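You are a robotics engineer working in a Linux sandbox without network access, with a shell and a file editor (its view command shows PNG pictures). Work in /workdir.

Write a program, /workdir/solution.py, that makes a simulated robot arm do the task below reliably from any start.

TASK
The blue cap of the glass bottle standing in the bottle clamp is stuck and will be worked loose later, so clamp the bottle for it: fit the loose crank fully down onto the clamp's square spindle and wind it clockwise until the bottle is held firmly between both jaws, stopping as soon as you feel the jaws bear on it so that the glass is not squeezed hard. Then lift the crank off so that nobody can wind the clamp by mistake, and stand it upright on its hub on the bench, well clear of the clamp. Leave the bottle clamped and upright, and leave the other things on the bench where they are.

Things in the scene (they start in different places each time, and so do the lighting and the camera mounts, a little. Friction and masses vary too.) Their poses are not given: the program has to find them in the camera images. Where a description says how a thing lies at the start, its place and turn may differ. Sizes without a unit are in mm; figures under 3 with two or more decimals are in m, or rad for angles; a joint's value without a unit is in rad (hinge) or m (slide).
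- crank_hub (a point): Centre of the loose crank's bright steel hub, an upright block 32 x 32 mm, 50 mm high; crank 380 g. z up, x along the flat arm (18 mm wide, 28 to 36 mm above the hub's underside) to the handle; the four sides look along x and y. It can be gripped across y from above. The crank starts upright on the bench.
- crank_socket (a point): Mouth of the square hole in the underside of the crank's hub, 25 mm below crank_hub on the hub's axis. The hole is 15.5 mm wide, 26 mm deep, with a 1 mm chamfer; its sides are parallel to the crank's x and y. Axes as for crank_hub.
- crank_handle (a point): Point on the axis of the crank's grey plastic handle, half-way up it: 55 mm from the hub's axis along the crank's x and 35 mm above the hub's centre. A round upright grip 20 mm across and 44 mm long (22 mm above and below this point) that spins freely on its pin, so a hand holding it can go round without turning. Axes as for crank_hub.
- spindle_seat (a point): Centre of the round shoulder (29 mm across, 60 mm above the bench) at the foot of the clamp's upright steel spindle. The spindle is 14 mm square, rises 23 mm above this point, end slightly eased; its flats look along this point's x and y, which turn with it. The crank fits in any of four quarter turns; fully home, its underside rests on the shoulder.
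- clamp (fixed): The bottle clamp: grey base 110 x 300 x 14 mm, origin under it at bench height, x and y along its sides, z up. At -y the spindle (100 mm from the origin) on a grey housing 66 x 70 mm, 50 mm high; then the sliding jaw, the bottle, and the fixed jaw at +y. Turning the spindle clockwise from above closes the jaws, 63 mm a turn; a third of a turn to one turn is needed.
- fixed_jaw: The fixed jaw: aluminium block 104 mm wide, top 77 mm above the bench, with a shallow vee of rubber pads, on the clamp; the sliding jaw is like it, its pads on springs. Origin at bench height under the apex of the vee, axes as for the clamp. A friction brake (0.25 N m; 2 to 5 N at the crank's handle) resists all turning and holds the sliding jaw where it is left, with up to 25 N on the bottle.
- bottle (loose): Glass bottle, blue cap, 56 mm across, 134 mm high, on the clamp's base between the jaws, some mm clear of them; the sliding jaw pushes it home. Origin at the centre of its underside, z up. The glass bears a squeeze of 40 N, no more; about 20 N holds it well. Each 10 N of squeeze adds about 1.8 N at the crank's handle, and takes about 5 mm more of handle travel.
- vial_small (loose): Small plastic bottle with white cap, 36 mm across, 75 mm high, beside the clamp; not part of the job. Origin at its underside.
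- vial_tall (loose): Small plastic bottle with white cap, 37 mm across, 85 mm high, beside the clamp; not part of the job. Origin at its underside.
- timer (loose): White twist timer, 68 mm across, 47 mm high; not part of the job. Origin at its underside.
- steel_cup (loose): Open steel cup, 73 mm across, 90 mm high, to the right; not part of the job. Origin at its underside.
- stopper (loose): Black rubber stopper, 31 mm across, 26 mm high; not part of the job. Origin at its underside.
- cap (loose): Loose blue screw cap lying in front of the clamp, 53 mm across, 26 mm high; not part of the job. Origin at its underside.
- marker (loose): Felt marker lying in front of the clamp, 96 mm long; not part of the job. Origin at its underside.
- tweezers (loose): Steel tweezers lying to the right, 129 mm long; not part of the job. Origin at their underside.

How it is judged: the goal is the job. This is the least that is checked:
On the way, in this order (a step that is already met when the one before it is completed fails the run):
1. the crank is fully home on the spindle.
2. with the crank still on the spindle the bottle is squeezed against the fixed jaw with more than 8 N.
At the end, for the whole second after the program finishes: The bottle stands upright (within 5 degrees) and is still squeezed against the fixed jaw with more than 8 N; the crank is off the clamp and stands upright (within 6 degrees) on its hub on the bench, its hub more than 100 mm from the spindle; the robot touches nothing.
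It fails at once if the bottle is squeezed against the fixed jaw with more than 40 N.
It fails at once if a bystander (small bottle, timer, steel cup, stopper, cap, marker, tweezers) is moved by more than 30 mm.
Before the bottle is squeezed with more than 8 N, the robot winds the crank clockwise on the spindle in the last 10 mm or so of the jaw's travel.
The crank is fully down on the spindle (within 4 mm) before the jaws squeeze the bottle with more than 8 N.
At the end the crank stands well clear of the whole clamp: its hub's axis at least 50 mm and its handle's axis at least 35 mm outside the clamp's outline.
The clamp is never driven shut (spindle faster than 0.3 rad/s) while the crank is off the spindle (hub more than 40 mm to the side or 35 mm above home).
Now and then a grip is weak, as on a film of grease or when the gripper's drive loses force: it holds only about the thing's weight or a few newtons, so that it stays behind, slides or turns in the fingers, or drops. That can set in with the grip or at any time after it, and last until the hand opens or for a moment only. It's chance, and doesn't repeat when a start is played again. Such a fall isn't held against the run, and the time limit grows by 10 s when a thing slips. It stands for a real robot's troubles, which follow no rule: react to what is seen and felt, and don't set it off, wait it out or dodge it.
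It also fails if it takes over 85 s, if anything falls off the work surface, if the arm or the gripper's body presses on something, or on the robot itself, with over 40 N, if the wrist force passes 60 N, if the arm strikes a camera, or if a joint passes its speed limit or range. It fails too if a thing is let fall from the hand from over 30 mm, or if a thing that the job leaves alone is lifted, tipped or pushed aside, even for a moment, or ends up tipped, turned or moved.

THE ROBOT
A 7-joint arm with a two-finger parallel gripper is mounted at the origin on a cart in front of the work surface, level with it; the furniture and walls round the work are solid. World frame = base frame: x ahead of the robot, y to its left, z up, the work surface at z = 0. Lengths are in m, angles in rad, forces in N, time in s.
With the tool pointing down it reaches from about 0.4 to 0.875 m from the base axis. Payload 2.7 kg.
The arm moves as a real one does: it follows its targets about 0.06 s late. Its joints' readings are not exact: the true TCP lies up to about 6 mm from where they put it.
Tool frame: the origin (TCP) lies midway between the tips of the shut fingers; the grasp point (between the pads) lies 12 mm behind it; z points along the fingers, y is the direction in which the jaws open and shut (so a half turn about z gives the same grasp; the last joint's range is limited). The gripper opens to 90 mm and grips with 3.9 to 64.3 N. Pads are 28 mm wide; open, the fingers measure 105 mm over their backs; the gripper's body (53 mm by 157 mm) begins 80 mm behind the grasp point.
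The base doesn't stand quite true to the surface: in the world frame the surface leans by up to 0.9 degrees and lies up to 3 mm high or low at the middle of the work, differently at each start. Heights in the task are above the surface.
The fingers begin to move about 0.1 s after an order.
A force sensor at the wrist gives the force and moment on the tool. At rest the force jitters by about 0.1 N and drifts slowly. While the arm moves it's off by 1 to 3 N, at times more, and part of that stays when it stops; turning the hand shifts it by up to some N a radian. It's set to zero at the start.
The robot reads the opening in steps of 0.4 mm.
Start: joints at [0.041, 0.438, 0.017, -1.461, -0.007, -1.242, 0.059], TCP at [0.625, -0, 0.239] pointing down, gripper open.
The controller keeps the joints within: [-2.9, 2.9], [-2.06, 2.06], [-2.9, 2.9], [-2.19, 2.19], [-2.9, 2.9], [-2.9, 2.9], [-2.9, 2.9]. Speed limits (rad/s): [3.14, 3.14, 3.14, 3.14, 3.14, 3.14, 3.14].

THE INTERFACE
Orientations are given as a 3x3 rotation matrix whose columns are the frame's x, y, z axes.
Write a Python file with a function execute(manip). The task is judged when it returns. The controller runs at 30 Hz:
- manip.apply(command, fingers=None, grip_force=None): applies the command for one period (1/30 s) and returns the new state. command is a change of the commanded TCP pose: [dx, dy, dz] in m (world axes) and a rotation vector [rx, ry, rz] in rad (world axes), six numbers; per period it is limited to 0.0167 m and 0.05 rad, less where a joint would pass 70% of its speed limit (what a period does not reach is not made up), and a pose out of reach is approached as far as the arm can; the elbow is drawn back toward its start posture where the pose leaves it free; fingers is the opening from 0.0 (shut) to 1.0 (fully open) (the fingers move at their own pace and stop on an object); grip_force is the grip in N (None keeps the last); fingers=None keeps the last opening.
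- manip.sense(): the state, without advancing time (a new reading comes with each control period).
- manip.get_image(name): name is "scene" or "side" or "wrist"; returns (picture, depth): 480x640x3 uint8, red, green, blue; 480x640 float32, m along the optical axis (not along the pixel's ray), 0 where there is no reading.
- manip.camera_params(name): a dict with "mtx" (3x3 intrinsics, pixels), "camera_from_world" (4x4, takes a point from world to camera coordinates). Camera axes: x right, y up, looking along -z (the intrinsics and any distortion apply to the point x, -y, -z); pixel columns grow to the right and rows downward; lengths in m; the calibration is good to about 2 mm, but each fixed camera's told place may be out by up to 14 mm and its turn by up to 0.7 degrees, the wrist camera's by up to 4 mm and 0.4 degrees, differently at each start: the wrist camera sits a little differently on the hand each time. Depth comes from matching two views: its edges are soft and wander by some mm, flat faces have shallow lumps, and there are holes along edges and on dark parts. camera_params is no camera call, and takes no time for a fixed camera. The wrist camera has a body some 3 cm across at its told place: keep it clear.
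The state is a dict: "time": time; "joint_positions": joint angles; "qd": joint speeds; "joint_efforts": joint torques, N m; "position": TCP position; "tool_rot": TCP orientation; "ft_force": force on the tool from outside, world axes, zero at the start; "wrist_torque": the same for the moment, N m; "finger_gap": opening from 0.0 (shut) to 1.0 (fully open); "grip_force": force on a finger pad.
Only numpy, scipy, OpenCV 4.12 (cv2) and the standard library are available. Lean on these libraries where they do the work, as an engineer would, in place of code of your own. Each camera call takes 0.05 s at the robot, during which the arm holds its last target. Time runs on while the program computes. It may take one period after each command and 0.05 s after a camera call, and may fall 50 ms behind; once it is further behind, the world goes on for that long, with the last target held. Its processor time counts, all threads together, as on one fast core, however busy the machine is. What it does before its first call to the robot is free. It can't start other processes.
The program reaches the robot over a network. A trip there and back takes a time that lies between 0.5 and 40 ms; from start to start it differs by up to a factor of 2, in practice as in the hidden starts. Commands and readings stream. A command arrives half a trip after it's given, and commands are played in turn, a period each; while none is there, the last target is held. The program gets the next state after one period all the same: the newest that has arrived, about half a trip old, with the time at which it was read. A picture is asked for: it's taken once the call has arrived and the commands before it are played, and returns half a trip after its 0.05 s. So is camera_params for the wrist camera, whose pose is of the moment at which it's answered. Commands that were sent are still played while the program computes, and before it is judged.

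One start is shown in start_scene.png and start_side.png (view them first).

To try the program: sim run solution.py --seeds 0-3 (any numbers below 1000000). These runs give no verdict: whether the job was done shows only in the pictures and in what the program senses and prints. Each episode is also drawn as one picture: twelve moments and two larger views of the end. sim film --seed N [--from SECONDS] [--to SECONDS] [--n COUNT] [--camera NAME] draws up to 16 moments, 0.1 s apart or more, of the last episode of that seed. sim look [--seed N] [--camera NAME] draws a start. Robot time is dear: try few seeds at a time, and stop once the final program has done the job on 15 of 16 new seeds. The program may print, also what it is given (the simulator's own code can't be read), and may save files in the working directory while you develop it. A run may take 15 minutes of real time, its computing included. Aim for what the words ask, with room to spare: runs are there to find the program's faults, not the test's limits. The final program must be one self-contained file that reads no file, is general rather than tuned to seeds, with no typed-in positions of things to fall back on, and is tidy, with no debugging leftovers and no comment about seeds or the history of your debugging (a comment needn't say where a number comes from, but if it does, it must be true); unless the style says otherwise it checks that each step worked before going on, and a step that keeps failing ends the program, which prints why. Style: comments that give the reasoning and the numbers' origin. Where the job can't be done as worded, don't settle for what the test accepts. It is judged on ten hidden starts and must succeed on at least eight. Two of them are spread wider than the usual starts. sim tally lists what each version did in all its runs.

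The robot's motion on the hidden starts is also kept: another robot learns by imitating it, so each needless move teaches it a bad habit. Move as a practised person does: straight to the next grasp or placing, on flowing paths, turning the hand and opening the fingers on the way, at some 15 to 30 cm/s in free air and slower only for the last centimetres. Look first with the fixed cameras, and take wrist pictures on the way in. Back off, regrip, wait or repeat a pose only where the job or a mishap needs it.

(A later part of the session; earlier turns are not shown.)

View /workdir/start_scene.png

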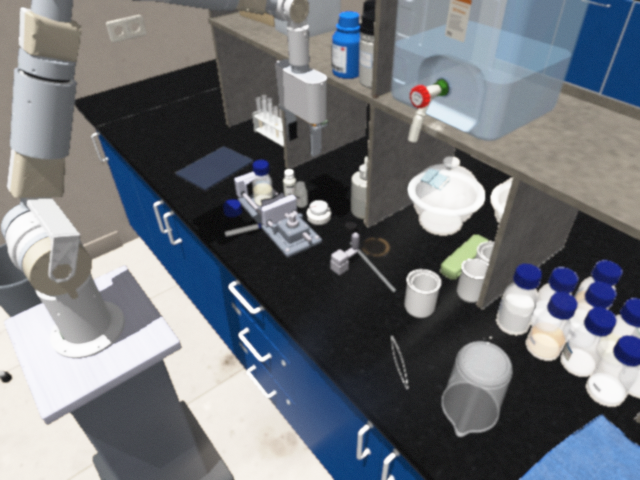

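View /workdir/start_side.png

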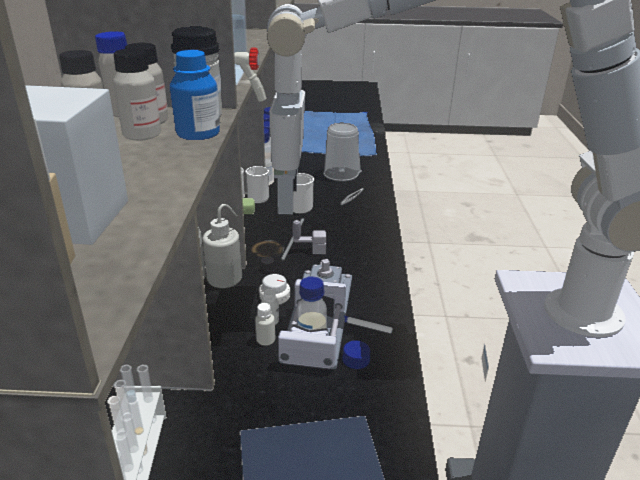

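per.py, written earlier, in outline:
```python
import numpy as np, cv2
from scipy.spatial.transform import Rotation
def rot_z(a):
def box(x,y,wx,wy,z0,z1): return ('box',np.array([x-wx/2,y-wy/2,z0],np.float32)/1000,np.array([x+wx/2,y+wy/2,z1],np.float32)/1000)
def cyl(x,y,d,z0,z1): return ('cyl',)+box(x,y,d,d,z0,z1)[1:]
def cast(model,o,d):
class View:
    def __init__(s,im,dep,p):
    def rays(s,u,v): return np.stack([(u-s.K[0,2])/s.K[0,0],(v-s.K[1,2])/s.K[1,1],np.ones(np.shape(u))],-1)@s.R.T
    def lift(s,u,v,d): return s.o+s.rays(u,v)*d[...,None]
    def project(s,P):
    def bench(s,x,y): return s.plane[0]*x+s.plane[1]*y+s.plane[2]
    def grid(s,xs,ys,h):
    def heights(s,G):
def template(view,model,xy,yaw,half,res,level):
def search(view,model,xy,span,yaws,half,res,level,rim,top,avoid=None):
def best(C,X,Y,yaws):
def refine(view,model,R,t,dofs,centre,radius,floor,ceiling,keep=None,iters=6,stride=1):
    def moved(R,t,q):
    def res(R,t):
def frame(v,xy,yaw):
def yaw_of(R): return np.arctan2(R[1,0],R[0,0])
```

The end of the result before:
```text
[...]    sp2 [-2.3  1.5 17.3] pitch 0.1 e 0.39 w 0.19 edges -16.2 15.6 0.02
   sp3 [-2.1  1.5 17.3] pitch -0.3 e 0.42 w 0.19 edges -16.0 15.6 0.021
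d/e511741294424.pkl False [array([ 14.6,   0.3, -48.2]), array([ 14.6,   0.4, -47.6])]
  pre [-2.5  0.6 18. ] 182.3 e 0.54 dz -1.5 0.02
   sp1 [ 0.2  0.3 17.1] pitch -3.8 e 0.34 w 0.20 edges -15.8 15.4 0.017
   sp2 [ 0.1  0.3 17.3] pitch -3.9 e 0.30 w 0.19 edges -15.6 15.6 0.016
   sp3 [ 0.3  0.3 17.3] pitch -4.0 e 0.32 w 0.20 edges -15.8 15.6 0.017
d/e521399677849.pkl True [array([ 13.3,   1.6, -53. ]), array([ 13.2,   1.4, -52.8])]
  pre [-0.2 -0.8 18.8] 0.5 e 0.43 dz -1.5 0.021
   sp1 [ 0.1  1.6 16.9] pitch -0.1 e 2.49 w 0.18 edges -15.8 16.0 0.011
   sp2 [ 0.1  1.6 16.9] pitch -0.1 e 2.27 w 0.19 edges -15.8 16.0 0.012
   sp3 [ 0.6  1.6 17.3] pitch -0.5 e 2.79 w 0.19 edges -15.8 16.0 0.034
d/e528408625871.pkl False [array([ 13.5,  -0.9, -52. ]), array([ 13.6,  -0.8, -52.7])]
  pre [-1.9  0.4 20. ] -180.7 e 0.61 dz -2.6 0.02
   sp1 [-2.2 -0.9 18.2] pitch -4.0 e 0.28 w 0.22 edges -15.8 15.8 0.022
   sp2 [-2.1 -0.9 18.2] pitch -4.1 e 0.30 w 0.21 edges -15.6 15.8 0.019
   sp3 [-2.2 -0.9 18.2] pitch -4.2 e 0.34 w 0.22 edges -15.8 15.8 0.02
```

```bash
cd /workdir; cat > t4.py <<'E'
from per import *
import pickle,glob,time
out=[]
for f in sorted(glob.glob('d/e*.pkl')):
    o=pickle.load(open(f,'rb'));S=o['shots'];I=np.zeros((480,480,3),np.uint8)
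    for n,col in(('held0',(0,255,0)),('sp1',(255,0,255))):
        v=View(*S[n][:3]);s=S[n][3];vv,uu=np.mgrid[:480,:640];P=((v.lift(uu,vv,v.dep)-s['position'])@s['tool_rot'])[v.dep>0]*1000
        P=P[abs(P[:,1])<6];i=np.clip((P[:,2]*4+360).astype(int),0,479);j=np.clip((P[:,0]*4+160).astype(int),0,479);I[i,j]|=np.array(col,np.uint8)
    I[::40,::4]=255;I[::4,::40]=255;out.append(I)
    L=o['log'];i=[k for k,l in enumerate(L) if l[0]=='close'];print([round(L[k][3]['finger_gap']*90,1) for k in i]);print([round(L[k][3]['grip_force']) for k in i]);print([round(L[k][3]['ft_force'][2]) for k in i])
cv2.imwrite('a.png',np.vstack([np.hstack(out[:4]),np.hstack(out[4:])]))
E
python3 t4.py
```

View /workdir/a.png

```text
[63.0, 63.0, 63.0, 62.2, 59.9, 56.4, 52.9, 49.0, 45.1, 41.2, 36.9, 33.0, 31.9, 31.9, 31.9, 31.9, 31.9, 31.9, 31.9, 31.9, 31.9, 31.9, 31.9, 31.9]
[0, 0, 0, 0, 0, 0, 0, 0, 0, 0, 1, 0, 50, 50, 50, 50, 50, 50, 50, 50, 50, 50, 50, 50]
[-1, 0, 0, 0, 0, 0, 0, 0, 0, 0, 0, 0, 3, 1, 0, 0, 0, -1, -1, -1, -1, -2, -2, -2]
[63.0, 63.0, 63.0, 62.2, 59.9, 56.4, 52.9, 49.0, 45.1, 41.2, 36.9, 33.0, 31.9, 31.9, 31.9, 31.9, 31.9, 31.9, 31.9, 31.9, 31.9, 31.9, 31.9, 31.9]
[0, 0, 0, 0, 0, 0, 0, 0, 0, 0, 0, 0, 50, 50, 50, 50, 50, 50, 50, 50, 50, 50, 50, 50]
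[0, 0, 0, 0, 0, 0, 0, 0, 0, 0, 0, 1, 4, 3, 4, 4, 4, 4, 3, 4, 4, 4, 3, 1]
[63.0, 63.0, 63.0, 62.2, 59.9, 56.4, 52.9, 49.0, 45.1, 41.2, 36.9, 33.0, 31.9, 31.9, 31.9, 31.9, 31.9, 31.9, 31.9, 31.9, 31.9, 31.9, 31.9, 31.9]
[0, 0, 0, 0, 0, 0, 0, 0, 0, 0, 0, 0, 50, 50, 50, 50, 50, 50, 50, 50, 50, 50, 50, 50]
[0, 0, 0, 0, 0, 0, 0, 0, 0, 0, 0, 0, -2, -3, -3, -4, -4, -4, -3, -1, 1, -1, 0, 0]
[63.0, 63.0, 63.0, 61.8, 59.1, 55.6, 51.7, 47.8, 43.9, 40.0, 36.2, 32.3, 31.9, 31.9, 31.9, 31.9, 31.9, 31.9, 31.9, 31.9, 31.9, 31.9, 31.9, 31.9]
[0, 0, 0, 0, 0, 0, 0, 0, 0, 0, 0, 8, 50, 50, 50, 50, 50, 50, 50, 50, 50, 50, 50, 50]
[0, 0, 0, 0, 0, 0, 0, 0, 0, 0, 0, 1, 4, 4, 4, 5, 5, 6, 6, 6, 7, 7, 8, 8]
[63.0, 63.0, 63.0, 62.2, 59.9, 56.4, 52.9, 49.0, 45.1, 41.2, 36.9, 33.0, 31.9, 31.9, 31.9, 31.9, 31.9, 31.9, 31.9, 31.9, 31.9, 31.9, 31.9, 31.9]
[0, 0, 0, 0, 0, 0, 0, 0, 0, 0, 0, 0, 49, 50, 49, 49, 49, 49, 49, 49, 49, 49, 49, 49]
[0, 0, 0, 0, 0, 0, 0, 0, 0, 0, 0, 0, 1, 1, 0, 0, -1, -2, -3, -4, -3, -4, -3, -4]
[63.0, 63.0, 63.0, 61.8, 59.1, 55.6, 51.7, 47.8, 43.9, 40.0, 36.2, 32.3, 31.9, 31.9, 31.9, 31.9, 31.9, 31.9, 31.9, 31.9, 31.9, 31.9, 31.9, 31.9]
[0, 0, 0, 0, 0, 0, 0, 0, 0, 0, 0, 13, 50, 50, 50, 50, 50, 50, 50, 50, 50, 50, 50, 50]
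[0, 0, 0, 0, 0, 0, 0, 0, 0, 0, 0, 3, 7, 8, 10, 11, 13, 4, 5, 6, 6, 6, 6, 6]
[63.0, 63.0, 63.0, 62.2, 59.9, 56.4, 52.9, 49.0, 45.1, 41.2, 36.9, 33.0, 31.9, 31.9, 31.9, 31.9, 31.9, 31.9, 31.9, 31.9, 31.9, 31.9, 31.9, 31.9]
[0, 0, 0, 0, 0, 0, 0, 0, 0, 0, 0, 0, 50, 50, 50, 50, 50, 50, 50, 50, 50, 50, 50, 50]
[0, 0, 0, 0, 0, 0, 0, 0, 0, 0, 0, 0, 1, 1, 1, 1, 1, 1, -1, 1, 0, 0, 0, -1]
[63.0, 63.0, 63.0, 62.2, 59.9, 56.4, 52.9, 49.0, 45.1, 41.2, 36.9, 33.0, 31.9, 31.9, 31.9, 31.9, 31.9, 31.9, 31.9, 31.9, 31.9, 31.9, 31.9, 31.9]
[0, 0, 0, 0, 0, 0, 0, 0, 0, 0, 0, 1, 50, 50, 50, 50, 50, 50, 50, 50, 50, 50, 50, 50]
[0, 0, 0, 0, 0, 0, 0, 0, 0, 0, 0, -1, -1, -3, -4, -4, -3, -1, 0, -1, -1, -1, -2, -3]
```

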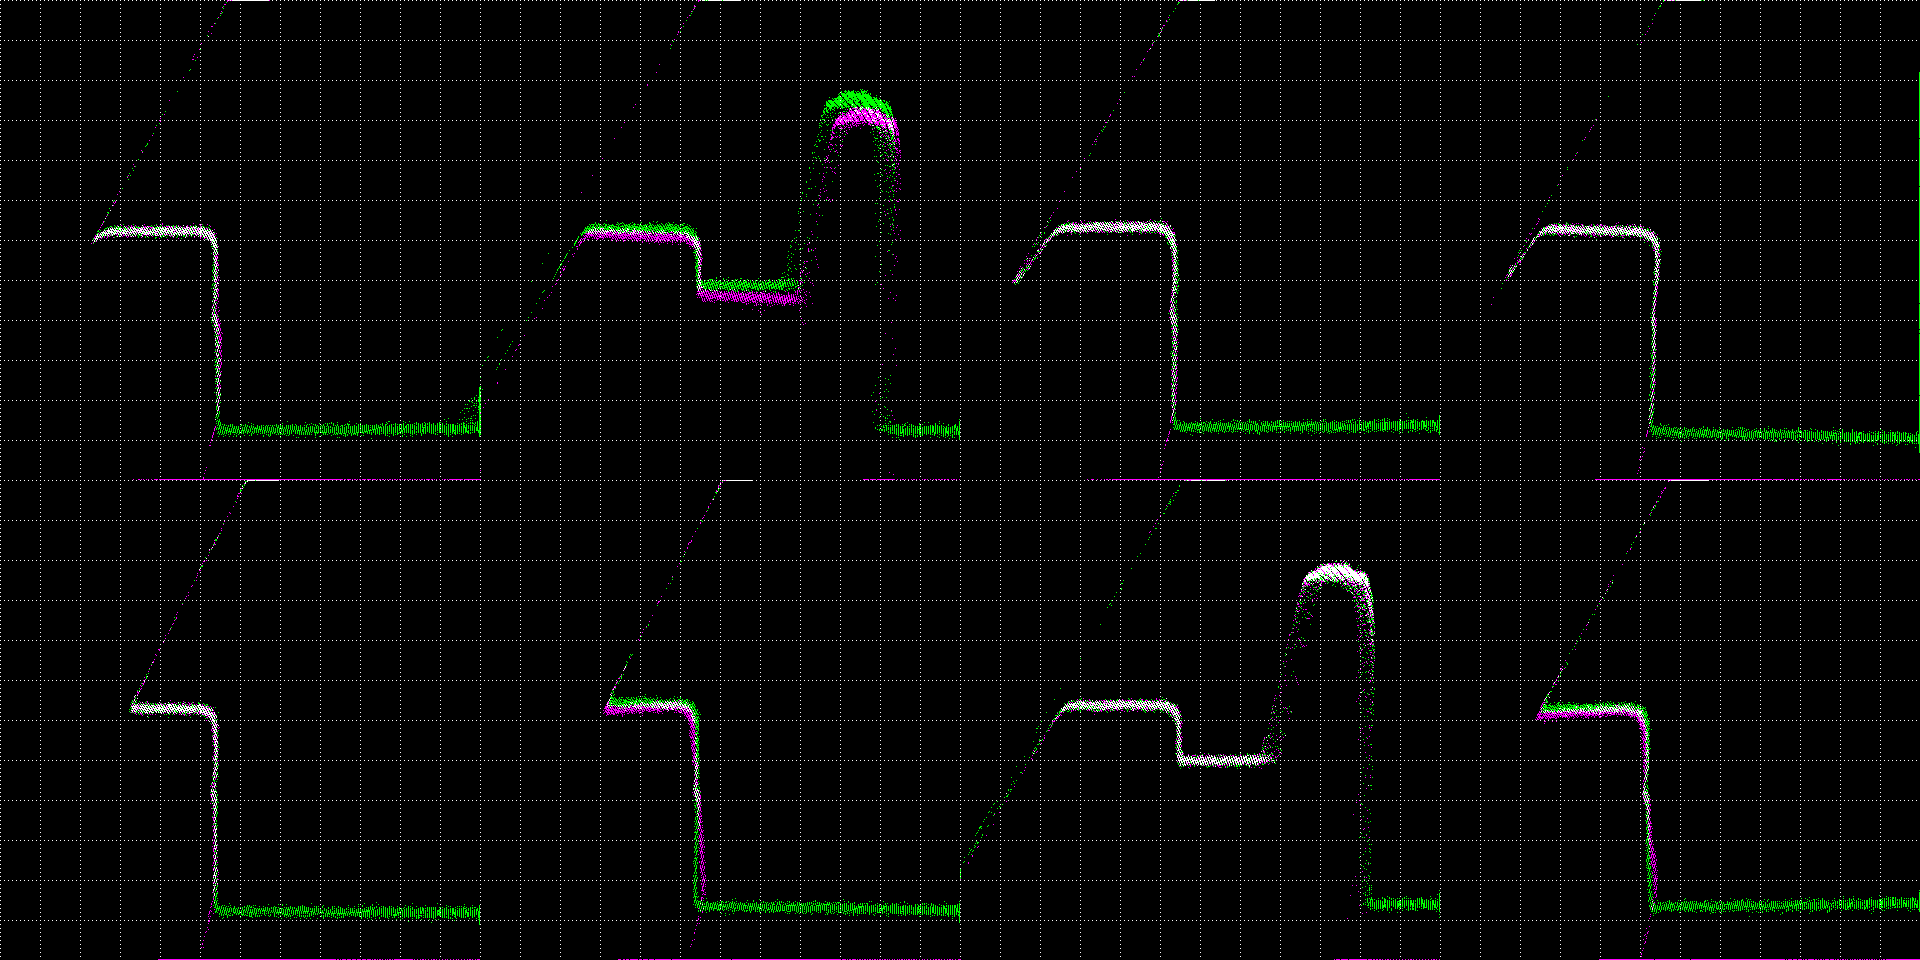

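```bash
cd /workdir; cat > solution.py <<'E'
"""Clamp the bottle: fit the crank on the spindle, wind by feel, stand the crank aside.

Poses are 4x4 matrices. The crank's origin is the mouth of its socket; the clamp's and the
spindle's is on the spindle's axis at bench height. Lengths are in m unless marked MM.
"""
from collections import deque

import cv2
import numpy as np
from numpy.linalg import inv, norm
from scipy import fft
from scipy.interpolate import BPoly
from scipy.optimize import least_squares
from scipy.spatial.transform import Rotation

cv2.setNumThreads(1)

MM = 1e-3
DEG = np.pi / 180
DT = 1 / 30
Z = np.array([0.0, 0.0, 1.0])

# Sizes from the task description.
FULL_OPENING = 90 * MM
HUB_WIDTH = 32 * MM
HANDLE_WIDTH = 20 * MM
CRANK_RADIUS = 55 * MM
SEAT_HEIGHT = 60 * MM
SPINDLE_TOP = 83 * MM
JAW_PER_RAD = 63 * MM / (2 * np.pi)

HUB_GRIP_HEIGHT = 15 * MM       # fingertips above the hub's underside: 35 mm of pad on the hub
HANDLE_GRIP_HEIGHT = 54 * MM    # fingertips pass 4 mm above the hub's top while winding
CARRY_HEIGHT = 105 * MM         # crank's underside: above the spindle (83) and the cup (90)
HOVER_HEIGHT = 125 * MM         # from here the wrist camera sees the whole crank on the bench
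JAW_SHUT = 120 * MM
TRIES = 4


class Failure(Exception):
    """The job cannot go on."""


class Slip(Exception):
    """The thing in the hand is no longer where it was gripped."""


# ---------------------------------------------------------------- geometry

def wrap(angle, period=2 * np.pi):
    return (angle + period / 2) % period - period / 2


def pose(position=(0, 0, 0), rotation=None):
    T = np.eye(4)
    T[:3, 3] = position
    if rotation is not None:
        T[:3, :3] = rotation
    return T


def shift(x=0.0, y=0.0, z=0.0):
    return pose((x, y, z))


def turn(axis, angle):
    return pose(rotation=Rotation.from_euler(axis, angle).as_matrix())


def transform(T, points):
    return np.asarray(points) @ T[:3, :3].T + T[:3, 3]


def yaw_of(T):
    return np.arctan2(T[1, 0], T[0, 0])


POINT_DOWN = turn("x", np.pi)


def box(x, y, size_x, size_y, bottom, top, is_round=False):
    """An upright solid of a model, given in mm."""
    low = np.array([x - size_x / 2, y - size_y / 2, bottom], np.float32) * MM
    high = np.array([x + size_x / 2, y + size_y / 2, top], np.float32) * MM
    return is_round, low, high


def cylinder(x, y, diameter, bottom, top):
    return box(x, y, diameter, diameter, bottom, top, True)


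CRANK = [box(0, 0, 32, 32, 0, 50), box(36, 0, 56, 18, 28, 36), cylinder(55, 0, 20, 38, 82)]
SPINDLE = [box(0, 0, 14, 14, 60, 83), cylinder(0, 0, 29, 0, 60), cylinder(0, 0, 64, 0, 50)]
# Base, housing, spindle, sliding jaw, fixed jaw, bottle and its cap. The places of the last
# four are read off wrist pictures and need only be rough.
CLAMP = [box(0, 100, 110, 300, 0, 14), box(0, 0, 66, 70, 0, 50), cylinder(0, 0, 20, 0, 83),
         box(0, 80, 104, 18, 0, 77), box(0, 238, 104, 22, 0, 77),
         cylinder(0, 172, 56, 0, 105), cylinder(0, 172, 48, 0, 148)]


def outside_clamp(clamp, points):
    """Distance of points from the outline of the clamp's base, 0 within it."""
    _, low, high = CLAMP[0]
    local = transform(inv(clamp), points)[..., :2]
    return norm(local - np.clip(local, low[:2], high[:2]), axis=-1)


def cast(model, T, origin, rays):
    """For each ray, the multiple of it at which it meets the model placed at T (inf: never)."""
    o = ((origin - T[:3, 3]) @ T[:3, :3]).astype(np.float32)
    d = np.moveaxis(rays @ T[:3, :3], -1, 0).astype(np.float32, order="C")
    d[np.abs(d) < 1e-7] = 1e-7
    first = np.full(d.shape[1:], np.inf, np.float32)
    for is_round, low, high in model:
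        enter, leave = -np.inf, np.inf
        for k in (2,) if is_round else (0, 1, 2):
            a, b = (low[k] - o[k]) / d[k], (high[k] - o[k]) / d[k]
            enter, leave = np.maximum(enter, np.minimum(a, b)), np.minimum(leave, np.maximum(a, b))
        if is_round:
            c = o[:2] - (low[:2] + high[:2]) / 2
            a, b = d[0] ** 2 + d[1] ** 2, c[0] * d[0] + c[1] * d[1]
            root = np.sqrt(np.maximum(b * b - a * (c @ c - (high[0] - low[0]) ** 2 / 4), 0))
            enter, leave = np.maximum(enter, (-b - root) / a), np.minimum(leave, (root - b) / a)
        first = np.where((enter < leave) & (enter < first), enter, first)
    return first


# ---------------------------------------------------------------- vision

class View:
    """A colour and depth picture with the camera's pose (x right, y down, z ahead).

    Heights are taken above the bench as this picture shows it, which cancels most of the
    bench's lean and of the errors in the camera's and the arm's calibration.
    """

    def __init__(self, picture, matrix, camera):
        colour, self.depth = picture
        self.grey = cv2.cvtColor(colour, cv2.COLOR_RGB2GRAY)
        self.focal, self.centre = matrix[0, 0], matrix[:2, 2]
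        self.camera, self.origin = camera, camera[:3, 3]
        points, valid = self.cloud(np.s_[::6, ::6])
        x, y, z = np.moveaxis(points, -1, 0)
        # The bench is the dark, nearly level surface within the arm's reach.
        points = points[valid & (self.grey[::6, ::6] < 80) & (abs(z) < 0.04)
                        & (x > 0.38) & (x < 0.75) & (abs(y) < 0.5)]
        if len(points) < 50:
            raise Failure("the bench is not in the picture")
        design = np.c_[points[:, :2], np.ones(len(points))]
        self.plane = np.array([0, 0, np.median(points[:, 2])])
        for tolerance in (15 * MM, 8 * MM, 5 * MM):
            near = abs(points[:, 2] - design @ self.plane) < tolerance
            self.plane = np.linalg.lstsq(design[near], points[near, 2], rcond=None)[0]

    def rays(self, window):
        u = (np.arange(640)[window[1]] - self.centre[0]) / self.focal
        v = (np.arange(480)[window[0]] - self.centre[1]) / self.focal
        x, y, z = self.camera[:3, :3].T
        return u[None, :, None] * x + v[:, None, None] * y + z

    def cloud(self, window):
        depth = self.depth[window]
        return self.origin + self.rays(window) * depth[..., None], depth > 0

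    def points(self, frame, window=np.s_[::2, ::2]):
        """The valid points of a window, in the given frame."""
        points, valid = self.cloud(window)
        return transform(inv(frame), points[valid])

    def project(self, points):
        local = transform(inv(self.camera), points)
        pixels = local[..., :2] / local[..., 2:] * self.focal + self.centre
        return pixels.astype(np.float32), local[..., 2]

    def bench(self, x, y):
        return self.plane[0] * x + self.plane[1] * y + self.plane[2]

    def on_bench(self, xy, yaw):
        """The pose of a thing that stands upright on the bench."""
        lean = Rotation.from_rotvec([self.plane[1], -self.plane[0], 0]).as_matrix()
        return pose((*xy, self.bench(*xy)), lean) @ turn("z", yaw)

    def grid(self, xy, cells, step, level):
        x, y = np.meshgrid(*(c + step * np.arange(-n, n + 1) for c, n in zip(xy, cells)),
                           indexing="ij")
        return np.stack([x, y, self.bench(x, y) + level], -1)

    def sample(self, grid):
        """What is seen along the ray through each grid point: height, validity, grey value."""
        pixels, distance = self.project(grid)
        depth = cv2.remap(self.depth, pixels, None, cv2.INTER_NEAREST)
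        x, y, z = np.moveaxis(self.origin + (grid - self.origin) * (depth / distance)[..., None], -1, 0)
        return z - self.bench(x, y), depth > 0, cv2.remap(self.grey, pixels, None, cv2.INTER_LINEAR)


def search(view, model, xy, span, yaws, size, step, level, rim, ceiling,
           silhouette=0.0, allowed=None):
    """Find a model on the bench within span of xy. Returns its pose and the misfit.

    The picture is resampled on a level grid, so that moving the model only shifts its image,
    and the squared height difference over the model and a rim round it is found for all shifts
    at once by FFT. The misfit is 0 for a perfect match and 1 for bare bench. What is above
    the ceiling (the hand) counts as unseen. size is the model's radius.
    """
    n = round(size / step)
    reach = np.round(np.broadcast_to(span, 2) / step).astype(int)
    grid = view.grid(xy, n + reach, step, level)
    height, valid, grey = view.sample(grid)
    seen = valid & (height < ceiling)
    height = np.maximum(height, 0) * seen
    bright = grey > np.median(grey) + 25
    shape = [fft.next_fast_len(k, True) for k in height.shape]

    def spectra(*images):
        return fft.rfft2(np.array(images, np.float32), shape)

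    observed = spectra(height ** 2, height, seen, bright)
    rays = view.grid(xy, (n, n), step, level) - view.origin
    camera_height = view.origin[2] - view.bench(*view.origin[:2])
    disc = cv2.getStructuringElement(cv2.MORPH_ELLIPSE, (2 * round(rim / step) + 1,) * 2)
    misfits = []
    for yaw in yaws:
        along = cast(model, view.on_bench(xy, yaw), view.origin, rays)
        hit = np.isfinite(along)
        mask = cv2.dilate(hit.astype(np.float32), disc)
        ideal = np.where(hit, camera_height + (level - camera_height) * along, 0)
        ideal = cv2.GaussianBlur(ideal, (0, 0), 1.0) * mask
        energy = (ideal ** 2).sum()
        # An unseen part of the model costs 0.3 of a missing one.
        kernels = spectra(mask / energy, -2 * ideal / energy, 0.7 * ideal ** 2 / energy,
                          silhouette * (mask - 2 * hit) / hit.sum())
        misfit = fft.irfft2((observed * kernels.conj()).sum(0), shape) + 0.3 + silhouette
        misfits.append(misfit[:2 * reach[0] + 1, :2 * reach[1] + 1])
    misfits, places = np.array(misfits), grid[n:-n, n:-n]
    if allowed is not None:
        misfits[:, ~allowed(places)] = np.inf
    k, i, j = np.unravel_index(misfits.argmin(), misfits.shape)
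    return view.on_bench(places[i, j, :2], yaws[k]), misfits[k, i, j]


def refine(view, model, T, centre, radius, floor, ceiling, stride=1):
    """Gauss-Newton fit of the model's place and yaw to the depth round its point `centre`.

    Heights are clipped at the floor so that the background does not matter, and residuals are
    blurred as the depth's edges are. Returns the pose and the mean residual.
    """
    (u, v), distance = view.project(transform(T, centre))
    r = radius * view.focal / distance
    if not (0 < u < 640 and 0 < v < 480):
        return T, np.inf
    window = np.s_[max(int(v - r), 0):int(v + r):stride, max(int(u - r), 0):int(u + r):stride]
    rays, depth = view.rays(window), view.depth[window]
    camera_height, slope = (view.origin - T[:3, 3]) @ T[:3, 2], rays @ T[:3, 2]
    height = np.maximum(camera_height + slope * depth, floor)
    hidden = cv2.dilate(((depth > 0) & (height > ceiling)).astype(np.uint8), np.ones((3, 3)))
    use = (depth > 0) & (hidden == 0)
    if use.mean() < 0.3:
        return T, np.inf
    pixel = stride * distance / view.focal

    def moved(q):
        return T @ pose(q[:3] * pixel) @ turn("z", q[3] * 2 * pixel / radius)

    def residual(placed):
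        ideal = np.maximum(camera_height + slope * cast(model, placed, view.origin, rays), floor)
        return cv2.GaussianBlur(((ideal - height) * use).astype(np.float32), (0, 0), 1.5)[use]

    for _ in range(6):
        error = residual(T)
        jacobian = np.array([residual(moved(q)) - residual(moved(-q)) for q in np.eye(4)]).T / 2
        weight = 1 / np.hypot(1, error / (4 * MM))
        q = -np.linalg.lstsq(jacobian * weight[:, None], error * weight, rcond=None)[0]
        T = moved(np.clip(1.2 * q, -4, 4))
        if abs(q).max() < 0.15:
            break
    return T, np.abs(residual(T)).mean()


def find_clamp(scene):
    """The clamp anywhere in front of the robot, to about 2 cm."""
    clamp, misfit = search(scene, CLAMP, (0.56, 0.0), (0.17, 0.24), np.arange(-42, 43, 6) * DEG,
                           size=0.3, step=8 * MM, level=40 * MM, rim=16 * MM, ceiling=0.2)
    if misfit > 0.3:
        raise Failure("the clamp is not to be seen")
    return clamp


def find_crank(scene, clamp):
    """The upright crank anywhere on the bench at the clamp's spindle end, to about 2 cm."""
    return search(scene, CRANK, (0.55, -0.27), (0.19, 0.30), np.arange(0, 360, 15) * DEG,
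                  size=0.12, step=5 * MM, level=35 * MM, rim=15 * MM, ceiling=0.2, silhouette=0.3,
                  allowed=lambda places: outside_clamp(clamp, places) > 10 * MM)


def locate_crank(wrist, xy, span):
    """The upright crank near xy in a wrist picture, to about 1 mm, or None."""
    crank, misfit = search(wrist, CRANK, xy, span, np.arange(0, 360, 12) * DEG, size=0.1,
                           step=2.5 * MM, level=50 * MM, rim=8 * MM, ceiling=0.1)
    crank, error = refine(wrist, CRANK, crank, (25 * MM, 0, 50 * MM), radius=55 * MM,
                          floor=20 * MM, ceiling=92 * MM, stride=2)
    print("crank", misfit, error)
    if misfit > 0.25 or error > 2.5 * MM:
        return None
    return wrist.on_bench(crank[:2, 3], yaw_of(crank))


def locate_spindle(wrist, xy):
    """The spindle near xy in a wrist picture, to about 0.5 mm and 2 degrees, or None."""
    spindle, misfit = search(wrist, SPINDLE, xy, 30 * MM, np.arange(0, 90, 15) * DEG, size=36 * MM,
                             step=1.2 * MM, level=70 * MM, rim=0, ceiling=92 * MM)
    spindle, error = refine(wrist, SPINDLE, spindle, (0, 0, 70 * MM), radius=22 * MM,
                            floor=48 * MM, ceiling=95 * MM)
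    print("spindle", misfit, error)
    if misfit > 0.06 or error > 1.6 * MM:
        return None
    # The depth's edges wander, so the yaw is finished on the grey picture: averaged along a
    # flat, the profile across its edges is sharpest at the true yaw.
    log_grey = np.log(wrist.grey + np.float32(10))
    along, across = np.meshgrid(np.arange(-6, 6.1, 0.5) * MM, np.arange(4.5, 10.6, 0.25) * MM)
    strip = np.stack([along, across, np.full_like(along, SPINDLE_TOP)], -1)
    strips = np.vstack([transform(turn("z", k * np.pi / 2), strip) for k in range(4)])
    offsets = np.arange(-9, 9.1, 0.5) * DEG
    sharpness = []
    for offset in offsets:
        pixels, _ = wrist.project(transform(spindle @ turn("z", offset), strips))
        profiles = cv2.remap(log_grey, pixels, None, cv2.INTER_CUBIC).mean(1).reshape(4, -1)
        sharpness.append((np.diff(profiles) ** 2).sum())
    # In deep shadow the peak is flat, and a weak prior leaves the decision to the depth.
    score = np.log(sharpness) - 0.15 * (offsets / (6 * DEG)) ** 2
    return spindle @ turn("z", offsets[score.argmax()])


def locate_jaw(wrist, clamp):
    """Distance from the spindle's axis to the sliding jaw's back, or None if it is hidden."""
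    x, y, z = wrist.points(clamp, np.s_[:370, :]).T
    # Between the rack and the jaw's top, its back is the first thing beyond the housing.
    band = (z > 52 * MM) & (z < 70 * MM) & (abs(x) < 46 * MM) & (y > 42 * MM) & (y < 135 * MM)
    if band.sum() < 60:
        return None
    x, y = x[band], y[band]
    line = np.array([0, np.percentile(y, 15)])
    for tolerance in (6 * MM, 3 * MM, 1.5 * MM):
        near = abs(y - np.polyval(line, x)) < tolerance
        if near.sum() < 40 or np.ptp(x[near]) < 30 * MM:
            return None
        line = np.polyfit(x[near], y[near], 1)
    print("jaw", line, near.sum(), band.sum())
    return line[1] / np.hypot(1, line[0])


def mount_error(wrist, tool):
    """How far the wrist camera is from its told place, in the tool frame, from the open fingers."""
    x, y, z = wrist.points(tool, np.s_[240:380, 100:560]).T / MM
    pads = (z > -42) & (z < -20) & (x > -5) & (x < 6) & (abs(y) < 55)
    middle = (np.median(y[pads & (y > 35)]) + np.median(y[pads & (y < -35)])) / 2
    side = abs(y - middle)
    front = np.median(x[(z > -65) & (z < -35) & (side > 51) & (side < 54) & (x > 4) & (x < 22)])
    pad_top = np.median(z[(z > -60) & (z < -42) & (side > 46) & (side < 47.5)
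                          & (x > -8) & (x < front - 5)])
    # The fingers' front faces and the pads' upper ends: means of 30 pictures with varied mounts.
    return np.nan_to_num(np.array([13.2 - front, -middle, -51.7 - pad_top])) * MM


def crank_in_hand(wrist, tool, grip):
    """The crank's pose in the tool frame, given the pose it was gripped at, or None.

    The pads fix all but a slide and a turn in their plane; those are fitted to the section
    of the depth picture midway between the fingers.
    """
    x, y, z = wrist.points(tool @ grip, np.s_[60:375, 290:400:2]).T / MM
    section = (abs(y) < 6) & (z > -8) & (z < 62) & (x > -35) & (x < 42)
    if section.sum() < 200:
        return None
    x, z = x[section][::3], z[section][::3]
    pivot = 32.0    # middle of the pads

    def distance(q):
        c, s = np.cos(q[2] * DEG), np.sin(q[2] * DEG)
        dx, dz = x - q[0], z - q[1] - pivot
        local = np.stack([c * dx - s * dz, s * dx + c * dz + pivot], -1)
        gaps = []
        for _, low, high in CRANK:
            out = np.maximum(low[::2] / MM - local, local - high[::2] / MM)
            gaps.append(norm(np.maximum(out, 0), axis=1) + np.minimum(out.max(1), 0))
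        return np.min(gaps, 0)

    def fit(start):
        return least_squares(distance, start, loss="cauchy", f_scale=0.7, xtol=1e-3, ftol=1e-3)

    best = fit([0.1, 0.1, 0.1])
    if np.mean(abs(best.fun) < 1.2) < 0.7:
        starts = [(0.1, down, pitch) for down in (0.1, -10, -20) for pitch in (-15, 0.1, 15, 30, 45)]
        best = min(map(fit, starts), key=lambda result: result.cost)
    print("in hand", best.x.round(2), np.mean(abs(best.fun) < 1.2).round(2))
    if np.mean(abs(best.fun) < 1.2) < 0.6:
        return None
    dx, dz, pitch = best.x
    return grip @ shift(dx * MM, 0, (dz + pivot) * MM) @ turn("y", pitch * DEG) @ shift(z=-pivot * MM)


def free_spot(scene, offset, clamp, yaw):
    """The nearest place at the clamp's spindle end where the crank can stand at this yaw.

    offset takes the scene camera's positions to the arm's.
    """
    step = 4 * MM
    grid = scene.grid(clamp[:2, 3] - offset + (0, -0.2), (65, 65), step, 0.0)
    height, valid, grey = scene.sample(grid)
    # Thin steel things show only by their brightness, the black stopper only by its height.
    taken = (grey > np.median(grey) + 30) | (valid & (abs(height) > 12 * MM))
    taken = cv2.morphologyEx(taken.astype(np.uint8), cv2.MORPH_OPEN, np.ones((1, 2)))
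    room = cv2.distanceTransform(np.pad(1 - taken, 1), cv2.DIST_L2, 5)[1:-1, 1:-1] * step
    arm = CRANK_RADIUS * np.array([np.cos(yaw), np.sin(yaw), 0])
    handle_room = np.roll(room, -np.round(arm[:2] / step).astype(int), (0, 1))
    hubs = grid + (*offset, 0)
    # The open fingers reach 35 mm from the hub's axis and the handle 10 mm from its own.
    margin = np.minimum(room - 35 * MM, handle_room - 10 * MM)
    # "Well clear": 40 mm more than the 50 and 35 mm that are asked for.
    usable = ((outside_clamp(clamp, hubs) > 90 * MM) & (outside_clamp(clamp, hubs + arm) > 75 * MM)
              & (transform(inv(clamp), hubs)[..., 1] < -60 * MM) & (margin > 5 * MM)
              & (norm(hubs[..., :2], axis=-1) > 0.45) & (hubs[..., 0] < 0.62))
    if not usable.any():
        raise Failure("there is no free place for the crank on the bench")
    cost = norm(hubs - clamp[:3, 3], axis=-1) - 8 * np.minimum(margin, 25 * MM)
    return hubs[usable][cost[usable].argmin(), :2]


# ---------------------------------------------------------------- the robot

class Robot:
    """Streams tool poses, keeps the latest readings and takes pictures."""

    def __init__(self, manip):
        self.manip = manip
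        self.state = manip.sense()
        self.target = self.tool
        self.trim = np.zeros(3)
        self.sent = self.tool
        self.recent_targets = deque([self.target[:3, 3]] * 3, maxlen=3)
        self.recent_forces = deque([np.zeros(3)], maxlen=3)
        self.fingers = {}
        self.held_width = None
        self.mount = None

    @property
    def tool(self):
        return pose(self.state["position"], self.state["tool_rot"])

    @property
    def gap(self):
        return self.state["finger_gap"] * FULL_OPENING

    @property
    def force(self):
        return np.mean(self.recent_forces, 0)

    def step(self, target=None, exact=False):
        """One control period. Raises Slip if the fingers have closed on what they held.

        Joint friction leaves the tool 1 to 3 mm off its target; `exact` integrates that away,
        comparing with the target of three periods ago, which is the arm's lag.
        """
        if target is not None:
            self.target = target
        if exact:
            error = self.recent_targets[0] - self.state["position"]
            self.trim = np.clip(self.trim + 0.12 * np.clip(error, -2 * MM, 2 * MM), -4 * MM, 4 * MM)
        goal = pose(self.trim) @ self.target
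        rotation = Rotation.from_matrix(goal[:3, :3] @ self.sent[:3, :3].T).as_rotvec()
        self.state = self.manip.apply(np.r_[goal[:3, 3] - self.sent[:3, 3], rotation], **self.fingers)
        self.sent = goal
        self.recent_targets.append(self.target[:3, 3])
        self.recent_forces.append(self.state["ft_force"])
        if self.held_width and self.gap < self.held_width - 4 * MM:
            self.held_width = None
            raise Slip("it slid out of the fingers")

    def move(self, goal, via=(), speed=0.3, end_speed=0.0, turn_during=(0.0, 1.0), exact=False):
        """One flowing move: a Bezier curve pulled towards the via points, eased at both ends."""
        start = self.target
        controls = np.array([start[:3, 3], *via, goal[:3, 3]])
        curve = BPoly(controls[:, None], [0, 1])(np.linspace(0, 1, 80))
        arc = np.r_[0, np.cumsum(norm(np.diff(curve, axis=0), axis=1))] + 1e-9 * np.arange(80)
        rotation = Rotation.from_matrix(goal[:3, :3] @ start[:3, :3].T).as_rotvec()
        begin, end = turn_during
        # A cubic peaks at 1.5 times its mean speed and 6 L / T^2 in acceleration (kept to
        # 1.2 m/s^2); the hand turns at most 1.35 rad/s, within the controller's 1.5.
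        duration = max(1.5 * arc[-1] / speed, np.sqrt(6 * arc[-1] / 1.2),
                       1.5 * norm(rotation) / 1.35 / (end - begin), 0.2)
        count = int(np.ceil(duration / DT))
        trim = self.trim
        for t in np.arange(1, count + 1) / count:
            s = arc[-1] * t * t * (3 - 2 * t) - min(end_speed * duration, 2 * arc[-1]) * t * t * (1 - t)
            u = np.clip((t - begin) / (end - begin), 0, 1)
            turned = Rotation.from_rotvec(rotation * u * u * (3 - 2 * u)).as_matrix() @ start[:3, :3]
            if not exact:
                self.trim = trim * (1 - t)
            self.step(pose([np.interp(s, arc, c) for c in curve.T], turned), exact and t > 0.6)

    def settle(self):
        """Wait, at most 0.3 s, until the tool moves less than 5 mm/s."""
        for _ in range(9):
            before = self.state
            self.step()
            elapsed = self.state["time"] - before["time"]
            if norm(self.state["position"] - before["position"]) < 5 * MM * elapsed:
                return

    def open(self, width):
        self.held_width = None
        self.fingers = {"fingers": width / FULL_OPENING}

    def release(self, width):
        """Open to a width, and wait until the pads are 2 mm clear on each side."""
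        clear = min(self.gap + 4 * MM, width - 1 * MM)
        self.open(width)
        for _ in range(30):
            self.step()
            if self.gap > clear:
                return
        raise Failure("the fingers do not open")

    def grip(self, width, force):
        """Shut the fingers on a thing of this width. Raises Slip if they do not find it."""
        self.fingers = {"fingers": 0.0, "grip_force": force}
        gaps = []
        for _ in range(36):
            self.step()
            gaps.append(self.gap)
            if len(gaps) > 5 and gaps[-3] - gaps[-1] < 0.3 * MM and self.state["grip_force"] > 1:
                break
        if abs(self.gap - width) > 3 * MM:
            raise Slip(f"the fingers shut to {self.gap / MM:.0f} mm, not {width / MM:.0f} mm")
        self.held_width = width

    def look(self, name):
        picture = self.manip.get_image(name)
        self.state = self.manip.sense()
        if name != "wrist":
            params = self.manip.camera_params(name)
            return View(picture, params["mtx"], inv(params["camera_from_world"]) @ POINT_DOWN)
        if self.mount is None:
            # The first picture is taken at rest with the hand wide open.
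            params = self.manip.camera_params(name)
            self.wrist_matrix = params["mtx"]
            told = inv(params["camera_from_world"]) @ POINT_DOWN
            error = mount_error(View(picture, self.wrist_matrix, told), self.tool)
            self.mount = pose(error) @ inv(self.tool) @ told
        return View(picture, self.wrist_matrix, self.tool @ self.mount)


# ---------------------------------------------------------------- the job

def hand_on(crank, flipped, x=0.0, z=HUB_GRIP_HEIGHT):
    """The tool pose that grips the crank across its y; flipped turns the camera from the handle."""
    return crank @ shift(x, 0, z) @ turn("z", np.pi * flipped) @ POINT_DOWN


def raised(T, height):
    return shift(z=height) @ T


class Job:
    def __init__(self, manip):
        self.robot = Robot(manip)

    def survey(self):
        """Find everything before moving."""
        scene, wrist = self.robot.look("scene"), self.robot.look("wrist")
        rough = find_clamp(scene)
        crank, misfit = find_crank(scene, rough)
        if misfit > 0.5:
            raise Failure("the crank is not to be seen")
        yaws = yaw_of(rough) + np.arange(-8, 9, 2) * DEG
        self.clamp, misfit = search(wrist, CLAMP, rough[:2, 3], 35 * MM, yaws, size=0.28,
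                                    step=5 * MM, level=40 * MM, rim=10 * MM, ceiling=0.16)
        self.spindle = locate_spindle(wrist, self.clamp[:2, 3])
        if self.spindle is not None:
            self.clamp = wrist.on_bench(self.spindle[:2, 3], yaw_of(self.clamp))
        self.crank_in_scene = crank[:2, 3]
        self.scene_offset = None
        return wrist.on_bench(crank[:2, 3], yaw_of(crank))

    def pick_from_bench(self, crank):
        robot = self.robot
        robot.open(FULL_OPENING)
        self.flipped = abs(wrap(yaw_of(crank))) > np.pi / 2
        hover = hand_on(crank, self.flipped, z=HOVER_HEIGHT)
        robot.move(hover, via=[(*hover[:2, 3], max(hover[2, 3], robot.target[2, 3] - 0.05))])
        crank = locate_crank(robot.look("wrist"), crank[:2, 3], 45 * MM)
        if crank is None:
            raise Failure("crank not found")
        if self.scene_offset is None:
            self.scene_offset = crank[:2, 3] - self.crank_in_scene
        self.flipped = abs(wrap(yaw_of(crank) - yaw_of(robot.target))) > np.pi / 2
        grasp = hand_on(crank, self.flipped)
        robot.open(52 * MM)
        robot.move(grasp, via=[transform(crank, (0, 0, 0.1))] * 2, speed=0.25, turn_during=(0, 0.6))
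        self.empty_force = robot.force
        robot.grip(HUB_WIDTH, 60)
        self.grip = inv(grasp) @ crank

    def fitting_yaw(self):
        """The hand's yaw for the quarter turn at which the crank goes on."""
        if self.spindle is None:
            return 0.0
        return wrap(yaw_of(self.spindle), np.pi / 2)

    def carry_to_spindle(self):
        robot = self.robot
        above = self.clamp @ shift(z=CARRY_HEIGHT + HUB_GRIP_HEIGHT)
        above = above @ turn("z", self.fitting_yaw() - yaw_of(self.clamp)) @ POINT_DOWN
        here = robot.target[:3, 3]
        side = np.sign((here - above[:3, 3]) @ above[:3, 1]) or 1
        look = above @ shift(-28 * MM, side * (15 if self.flipped else 44) * MM)
        corner = (*here[:2], look[2, 3] + 10 * MM)
        robot.move(look, via=[corner, corner], turn_during=(0.25, 1))
        robot.settle()
        wrist = robot.look("wrist")
        self.held = crank_in_hand(wrist, robot.tool, self.grip)
        spindle = locate_spindle(wrist, self.clamp[:2, 3])
        if spindle is None or self.held is None:
            raise Failure("spindle not found")
        self.spindle = spindle
        self.clamp = spindle @ turn("z", yaw_of(self.clamp) - yaw_of(spindle))
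        self.jaw = locate_jaw(wrist, self.clamp)

    def fit(self):
        robot = self.robot
        now = yaw_of(robot.target @ self.held)
        yaw = now + wrap(yaw_of(self.spindle) - now, np.pi / 2)
        axis = self.spindle @ turn("z", yaw - yaw_of(self.spindle))
        up = axis[:3, 2]

        def hand(height):
            return axis @ shift(z=height) @ inv(self.held)

        free = robot.force
        height = SPINDLE_TOP + 6 * MM
        robot.move(hand(height), via=[hand(CARRY_HEIGHT)[:3, 3]] * 2, speed=0.15, end_speed=0.02,
                   turn_during=(0, 0.85), exact=True)
        give = np.zeros(3)
        blocked = 0
        for _ in range(150):
            socket = transform(inv(axis), (robot.tool @ self.held)[:3, 3])
            force = robot.force - free
            push = force @ up
            lateral = force - push * up
            in_air = socket[2] > SPINDLE_TOP + 0.5 * MM and norm(force) < 2.5
            if socket[2] < SEAT_HEIGHT + 2 * MM and push > 6:
                break
            speed = 30 * MM if SEAT_HEIGHT + 5 * MM < socket[2] < SPINDLE_TOP - 3 * MM else 15 * MM
            if in_air and socket[2] < SPINDLE_TOP + 4 * MM and norm(socket[:2]) > 0.5 * MM:
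                speed = 0
            height -= speed * np.clip(1 - push / 10, -1, 1) * DT
            if not in_air:
                give += 0.6 * MM * DT * lateral * max(0, 1 - 1.0 / (norm(lateral) + 1e-9))
            robot.step(pose(give) @ hand(height), exact=in_air)
        else:
            raise Failure("no fit")
        print("home", (socket / MM).round(2), (give / MM).round(2), force.round(1), robot.state["time"])
        self.crank = axis @ shift(*socket)

    def wind(self):
        robot = self.robot
        robot.release(42 * MM)
        crank = self.crank
        handle = hand_on(crank, self.flipped, CRANK_RADIUS, HANDLE_GRIP_HEIGHT)
        robot.move(handle, via=[hand_on(crank, self.flipped, 15 * MM, HANDLE_GRIP_HEIGHT)[:3, 3]], speed=0.2)
        robot.look("wrist")
        free = robot.force
        robot.grip(HANDLE_WIDTH, 40)
        give = np.zeros(3)
        angle, speed = 0.0, 0.0
        travel, pushes = [], []
        while angle < 2.6 * np.pi:
            speed = min(speed + 0.2 * DT, 0.03)
            angle += speed * DT / CRANK_RADIUS
            T = hand_on(crank @ turn("z", -angle), self.flipped, CRANK_RADIUS, HANDLE_GRIP_HEIGHT)
            robot.step(pose(T[:3, 3] + give, handle[:3, :3]))
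            x, y, _ = transform(inv(crank), robot.state["position"] - give)
            actual = angle + wrap(-np.arctan2(y, x) - angle)
            back = (crank @ turn("z", -actual))[:3, 1]
            force = robot.force - free
            push = force @ back
            give += 0.8 * MM * DT * (force - push * back)
            travel.append(actual * CRANK_RADIUS)
            pushes.append(push)
            s = np.array(travel)
            old = (s > max(s[-1] - 35 * MM, 15 * MM)) & (s < s[-1] - 10 * MM)
            if push > 11 or (old.sum() > 10 and push - np.median(np.array(pushes)[old]) > 2.8):
                break
        print("wound", angle / DEG, actual / DEG, push, (give / MM).round(1), "jaw0", self.jaw, "sum", self.jaw + actual * JAW_PER_RAD)
        for _ in range(10):
            robot.step()
        self.crank = crank @ turn("z", -actual)
        robot.release(46 * MM)
        print("jaw1", locate_jaw(robot.look("wrist"), self.clamp))

    def put_away(self):
        robot = self.robot
        crank = self.crank @ turn("z", 3 * DEG)
        self.flipped = abs(wrap(yaw_of(crank))) > np.pi / 2
        robot.move(hand_on(crank, self.flipped, CRANK_RADIUS, HANDLE_GRIP_HEIGHT))
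        grasp = hand_on(crank, self.flipped)
        robot.move(grasp, via=[hand_on(crank, self.flipped, 5 * MM, HANDLE_GRIP_HEIGHT)[:3, 3]], speed=0.2, exact=True)
        print("jaw2", locate_jaw(robot.look("wrist"), self.clamp))
        spot = free_spot(robot.look("scene"), self.scene_offset, self.clamp, yaw_of(crank))
        robot.grip(HUB_WIDTH, 60)
        self.grip = inv(grasp) @ crank
        robot.move(hand_on(crank @ shift(z=28 * MM), self.flipped), speed=0.08)
        above = robot.target.copy()
        above[:3, 3] = (*spot, self.clamp[2, 3] + 55 * MM)
        top = CARRY_HEIGHT + HUB_GRIP_HEIGHT + 10 * MM
        robot.move(above, via=[(*crank[:2, 3], top), (*spot, top), (*spot, top)])
        wrist = robot.look("wrist")
        self.held = crank_in_hand(wrist, robot.tool, self.grip)
        place = wrist.on_bench(spot, yaw_of(crank))
        free = robot.force
        robot.move(place @ shift(z=5 * MM) @ inv(self.held), end_speed=0.02)
        for height in np.arange(5 * MM, -6 * MM, -0.02 * DT):
            robot.step(place @ shift(z=height) @ inv(self.held))
            if (robot.force - free)[2] > 4:
                break
        print("placed", height)
        robot.release(50 * MM)
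        robot.open(70 * MM)
        robot.move(hand_on(place, self.flipped, z=HOVER_HEIGHT))
        print(locate_crank(robot.look("wrist"), spot, 30 * MM) is not None)

    def run(self):
        self.pick_from_bench(self.survey())
        self.carry_to_spindle()
        self.fit()
        self.wind()
        self.put_away()


def execute(manip):
    try:
        Job(manip).run()
    except (Failure, Slip) as failure:
        print("Stopped:", failure)
E
cat > rec.py <<'E'

import pickle as _pk, sys as _sys, time as _time
_execute=execute
class _Rec:
    def __init__(s,m): s.m=m;s.log=[];s.shots=[];s.par={}
    def who(s):
        f=_sys._getframe(2)
        while f and not isinstance(f.f_locals.get('self'),Job): f=f.f_back
        return f
    def apply(s,c,**k):
        f=s.who();j=f.f_locals['self'] if f else None
        if '_hook' in globals(): k=_hook(s,f.f_code.co_name,k,j)
        st=s.m.apply(c,**k);s.log.append((f.f_code.co_name,j.robot.target.copy(),st,{n:f.f_locals[n] for n in('push','actual','angle','rise') if n in f.f_locals and np.isscalar(f.f_locals[n])}));return st
    def sense(s): return s.m.sense()
    def get_image(s,n):
        r=s.m.get_image(n);f=s.who();s.shots.append([n,f.f_code.co_name,r,s.m.sense()]);s.job=f.f_locals['self'];return r
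    def camera_params(s,n):
        r=s.m.camera_params(n);s.par[n]=r;return r
def execute(manip):
    r=_Rec(manip)
    try: _execute(r)
    finally:
        n=_time.time_ns()//1000%10**10;print('LOG',n)
        _pk.dump(dict(log=r.log,shots=r.shots,par=r.par,mount=r.job.robot.mount,job={k:v for k,v in r.job.__dict__.items() if isinstance(v,(np.ndarray,float,bool,np.bool_))}),open('/workdir/d/r%d.pkl'%n,'wb'))
E
cat > go.sh <<'E'
#!/bin/bash
cat solution.py rec.py $2 > x.py; sim run x.py --seeds $1 > out.txt; grep -v "drawn" out.txt; grep drawn out.txt | tail -1
python3 - <<'P'
import re,os
for b in open('out.txt').read().split('\nseed '):
    m=re.search(r'LOG (\d+)',b)
    if m: os.replace(f'd/r{m[1]}.pkl','d/s%s.pkl'%re.search(r'(\d+):',b)[1])
P
E
chmod +x go.sh
cat > t5.py <<'E'
from solution import *
import pickle,glob,time
for f in sorted(glob.glob('d/c*.pkl')):
    o=pickle.load(open(f,'rb'));pic,p=o['scene'];t0=time.time();v=View(pic,p['mtx'],inv(p['camera_from_world'])@POINT_DOWN)
    c=find_clamp(v);t1=time.time();k,m=find_crank(v,c);t2=time.time()
    k2,m2=search(v, CRANK, (0.55, -0.27), (0.19, 0.30), np.arange(0, 360, 15) * DEG,size=0.12, step=5 * MM, level=35 * MM, rim=15 * MM, ceiling=0.2, silhouette=0.3,allowed=lambda P:(outside_clamp(c,P)>.01)&(norm(P-k[:3,3],axis=-1)>.09))
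    print(f[2:8],c[:2,3].round(3),k[:2,3].round(3),round(yaw_of(k)/DEG%360),'%.2f %.2f'%(m,m2),k2[:2,3].round(2),np.round([t1-t0,t2-t1],3))
E
python3 t5.py
```

```text
c0.pkl [0.56 0.04] [ 0.55 -0.4 ] 180 0.13 0.68 [ 0.44 -0.42] [0.072 0.079]
c1.pkl [ 0.512 -0.096] [ 0.425 -0.305] 30 0.13 0.37 [ 0.62 -0.06] [0.049 0.064]
c17969 [0.592 0.064] [ 0.545 -0.45 ] 90 0.25 0.64 [ 0.58 -0.36] [0.048 0.053]
c18038 [ 0.52 -0.04] [ 0.405 -0.28 ] 270 0.17 0.38 [0.62 0.01] [0.028 0.038]
c18339 [ 0.576 -0.008] [ 0.53  -0.335] 75 0.16 0.57 [ 0.57 -0.25] [0.045 0.045]
c18351 [0.552 0.048] [ 0.52 -0.37] 225 0.11 0.69 [ 0.45 -0.42] [0.032 0.043]
c18966 [ 0.536 -0.128] [ 0.555 -0.305] 180 0.14 0.34 [ 0.66 -0.09] [0.028 0.036]
c19221 [ 0.544 -0.008] [ 0.43 -0.17] 60 0.26 0.41 [0.67 0.  ] [0.04  0.047]
c19636 [0.52  0.016] [ 0.58  -0.275] 240 0.14 0.51 [0.64 0.03] [0.042 0.043]
c19745 [0.552 0.   ] [ 0.56 -0.23] 300 0.16 0.49 [0.69 0.03] [0.048 0.047]
c2.pkl [ 0.488 -0.024] [ 0.59  -0.225] 210 0.19 0.42 [0.6 0. ] [0.042 0.049]
c20196 [0.56  0.008] [ 0.585 -0.14 ] 240 0.16 0.74 [ 0.54 -0.22] [0.042 0.046]
c20899 [ 0.504 -0.072] [ 0.52  -0.355] 345 0.22 0.39 [ 0.63 -0.06] [0.035 0.058]
c20945 [ 0.568 -0.048] [ 0.565 -0.365] 45 0.19 0.44 [0.68 0.03] [0.032 0.048]
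c20965 [0.552 0.04 ] [ 0.585 -0.245] 105 0.18 0.48 [ 0.59 -0.16] [0.041 0.056]
c21572 [ 0.592 -0.032] [ 0.495 -0.37 ] 45 0.14 0.40 [0.7 0. ] [0.029 0.035]
c21932 [0.568 0.024] [ 0.58 -0.4 ] 210 0.14 0.43 [0.7  0.03] [0.029 0.039]
c22029 [ 0.528 -0.136] [ 0.49  -0.395] 195 0.17 0.34 [ 0.64 -0.08] [0.04  0.048]
c22281 [0.576 0.056] [ 0.455 -0.12 ] 195 0.20 0.77 [0.6 0. ] [0.032 0.034]
c22724 [ 0.56  -0.024] [ 0.46 -0.24] 75 0.23 0.39 [0.66 0.03] [0.043 0.052]
c22996 [ 0.544 -0.048] [ 0.445 -0.385] 15 0.15 0.40 [0.65 0.01] [0.028 0.033]
c23119 [0.568 0.048] [ 0.45 -0.11] 270 0.16 0.69 [ 0.42 -0.22] [0.028 0.033]
c23590 [0.576 0.024] [ 0.53  -0.365] 150 0.15 0.60 [ 0.5  -0.29] [0.03  0.056]
c23914 [0.528 0.064] [ 0.5   -0.235] 75 0.17 0.48 [ 0.55 -0.15] [0.043 0.039]
c24177 [0.52  0.024] [ 0.465 -0.325] 315 0.11 0.49 [0.64 0.03] [0.03  0.035]
c24310 [0.544 0.032] [ 0.58  -0.145] 225 0.13 0.70 [ 0.53 -0.22] [0.033 0.034]
c24701 [ 0.528 -0.024] [ 0.47 -0.19] 300 0.15 0.39 [0.64 0.01] [0.03  0.035]
c3.pkl [ 0.536 -0.008] [ 0.525 -0.23 ] 225 0.12 0.44 [0.65 0.02] [0.034 0.043]
c4.pkl [ 0.576 -0.008] [ 0.495 -0.155] 180 0.18 0.43 [0.7  0.02] [0.041 0.054]
c5.pkl [ 0.496 -0.008] [ 0.47 -0.14] 135 0.41 0.42 [0.62 0.02] [0.029 0.033]
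```

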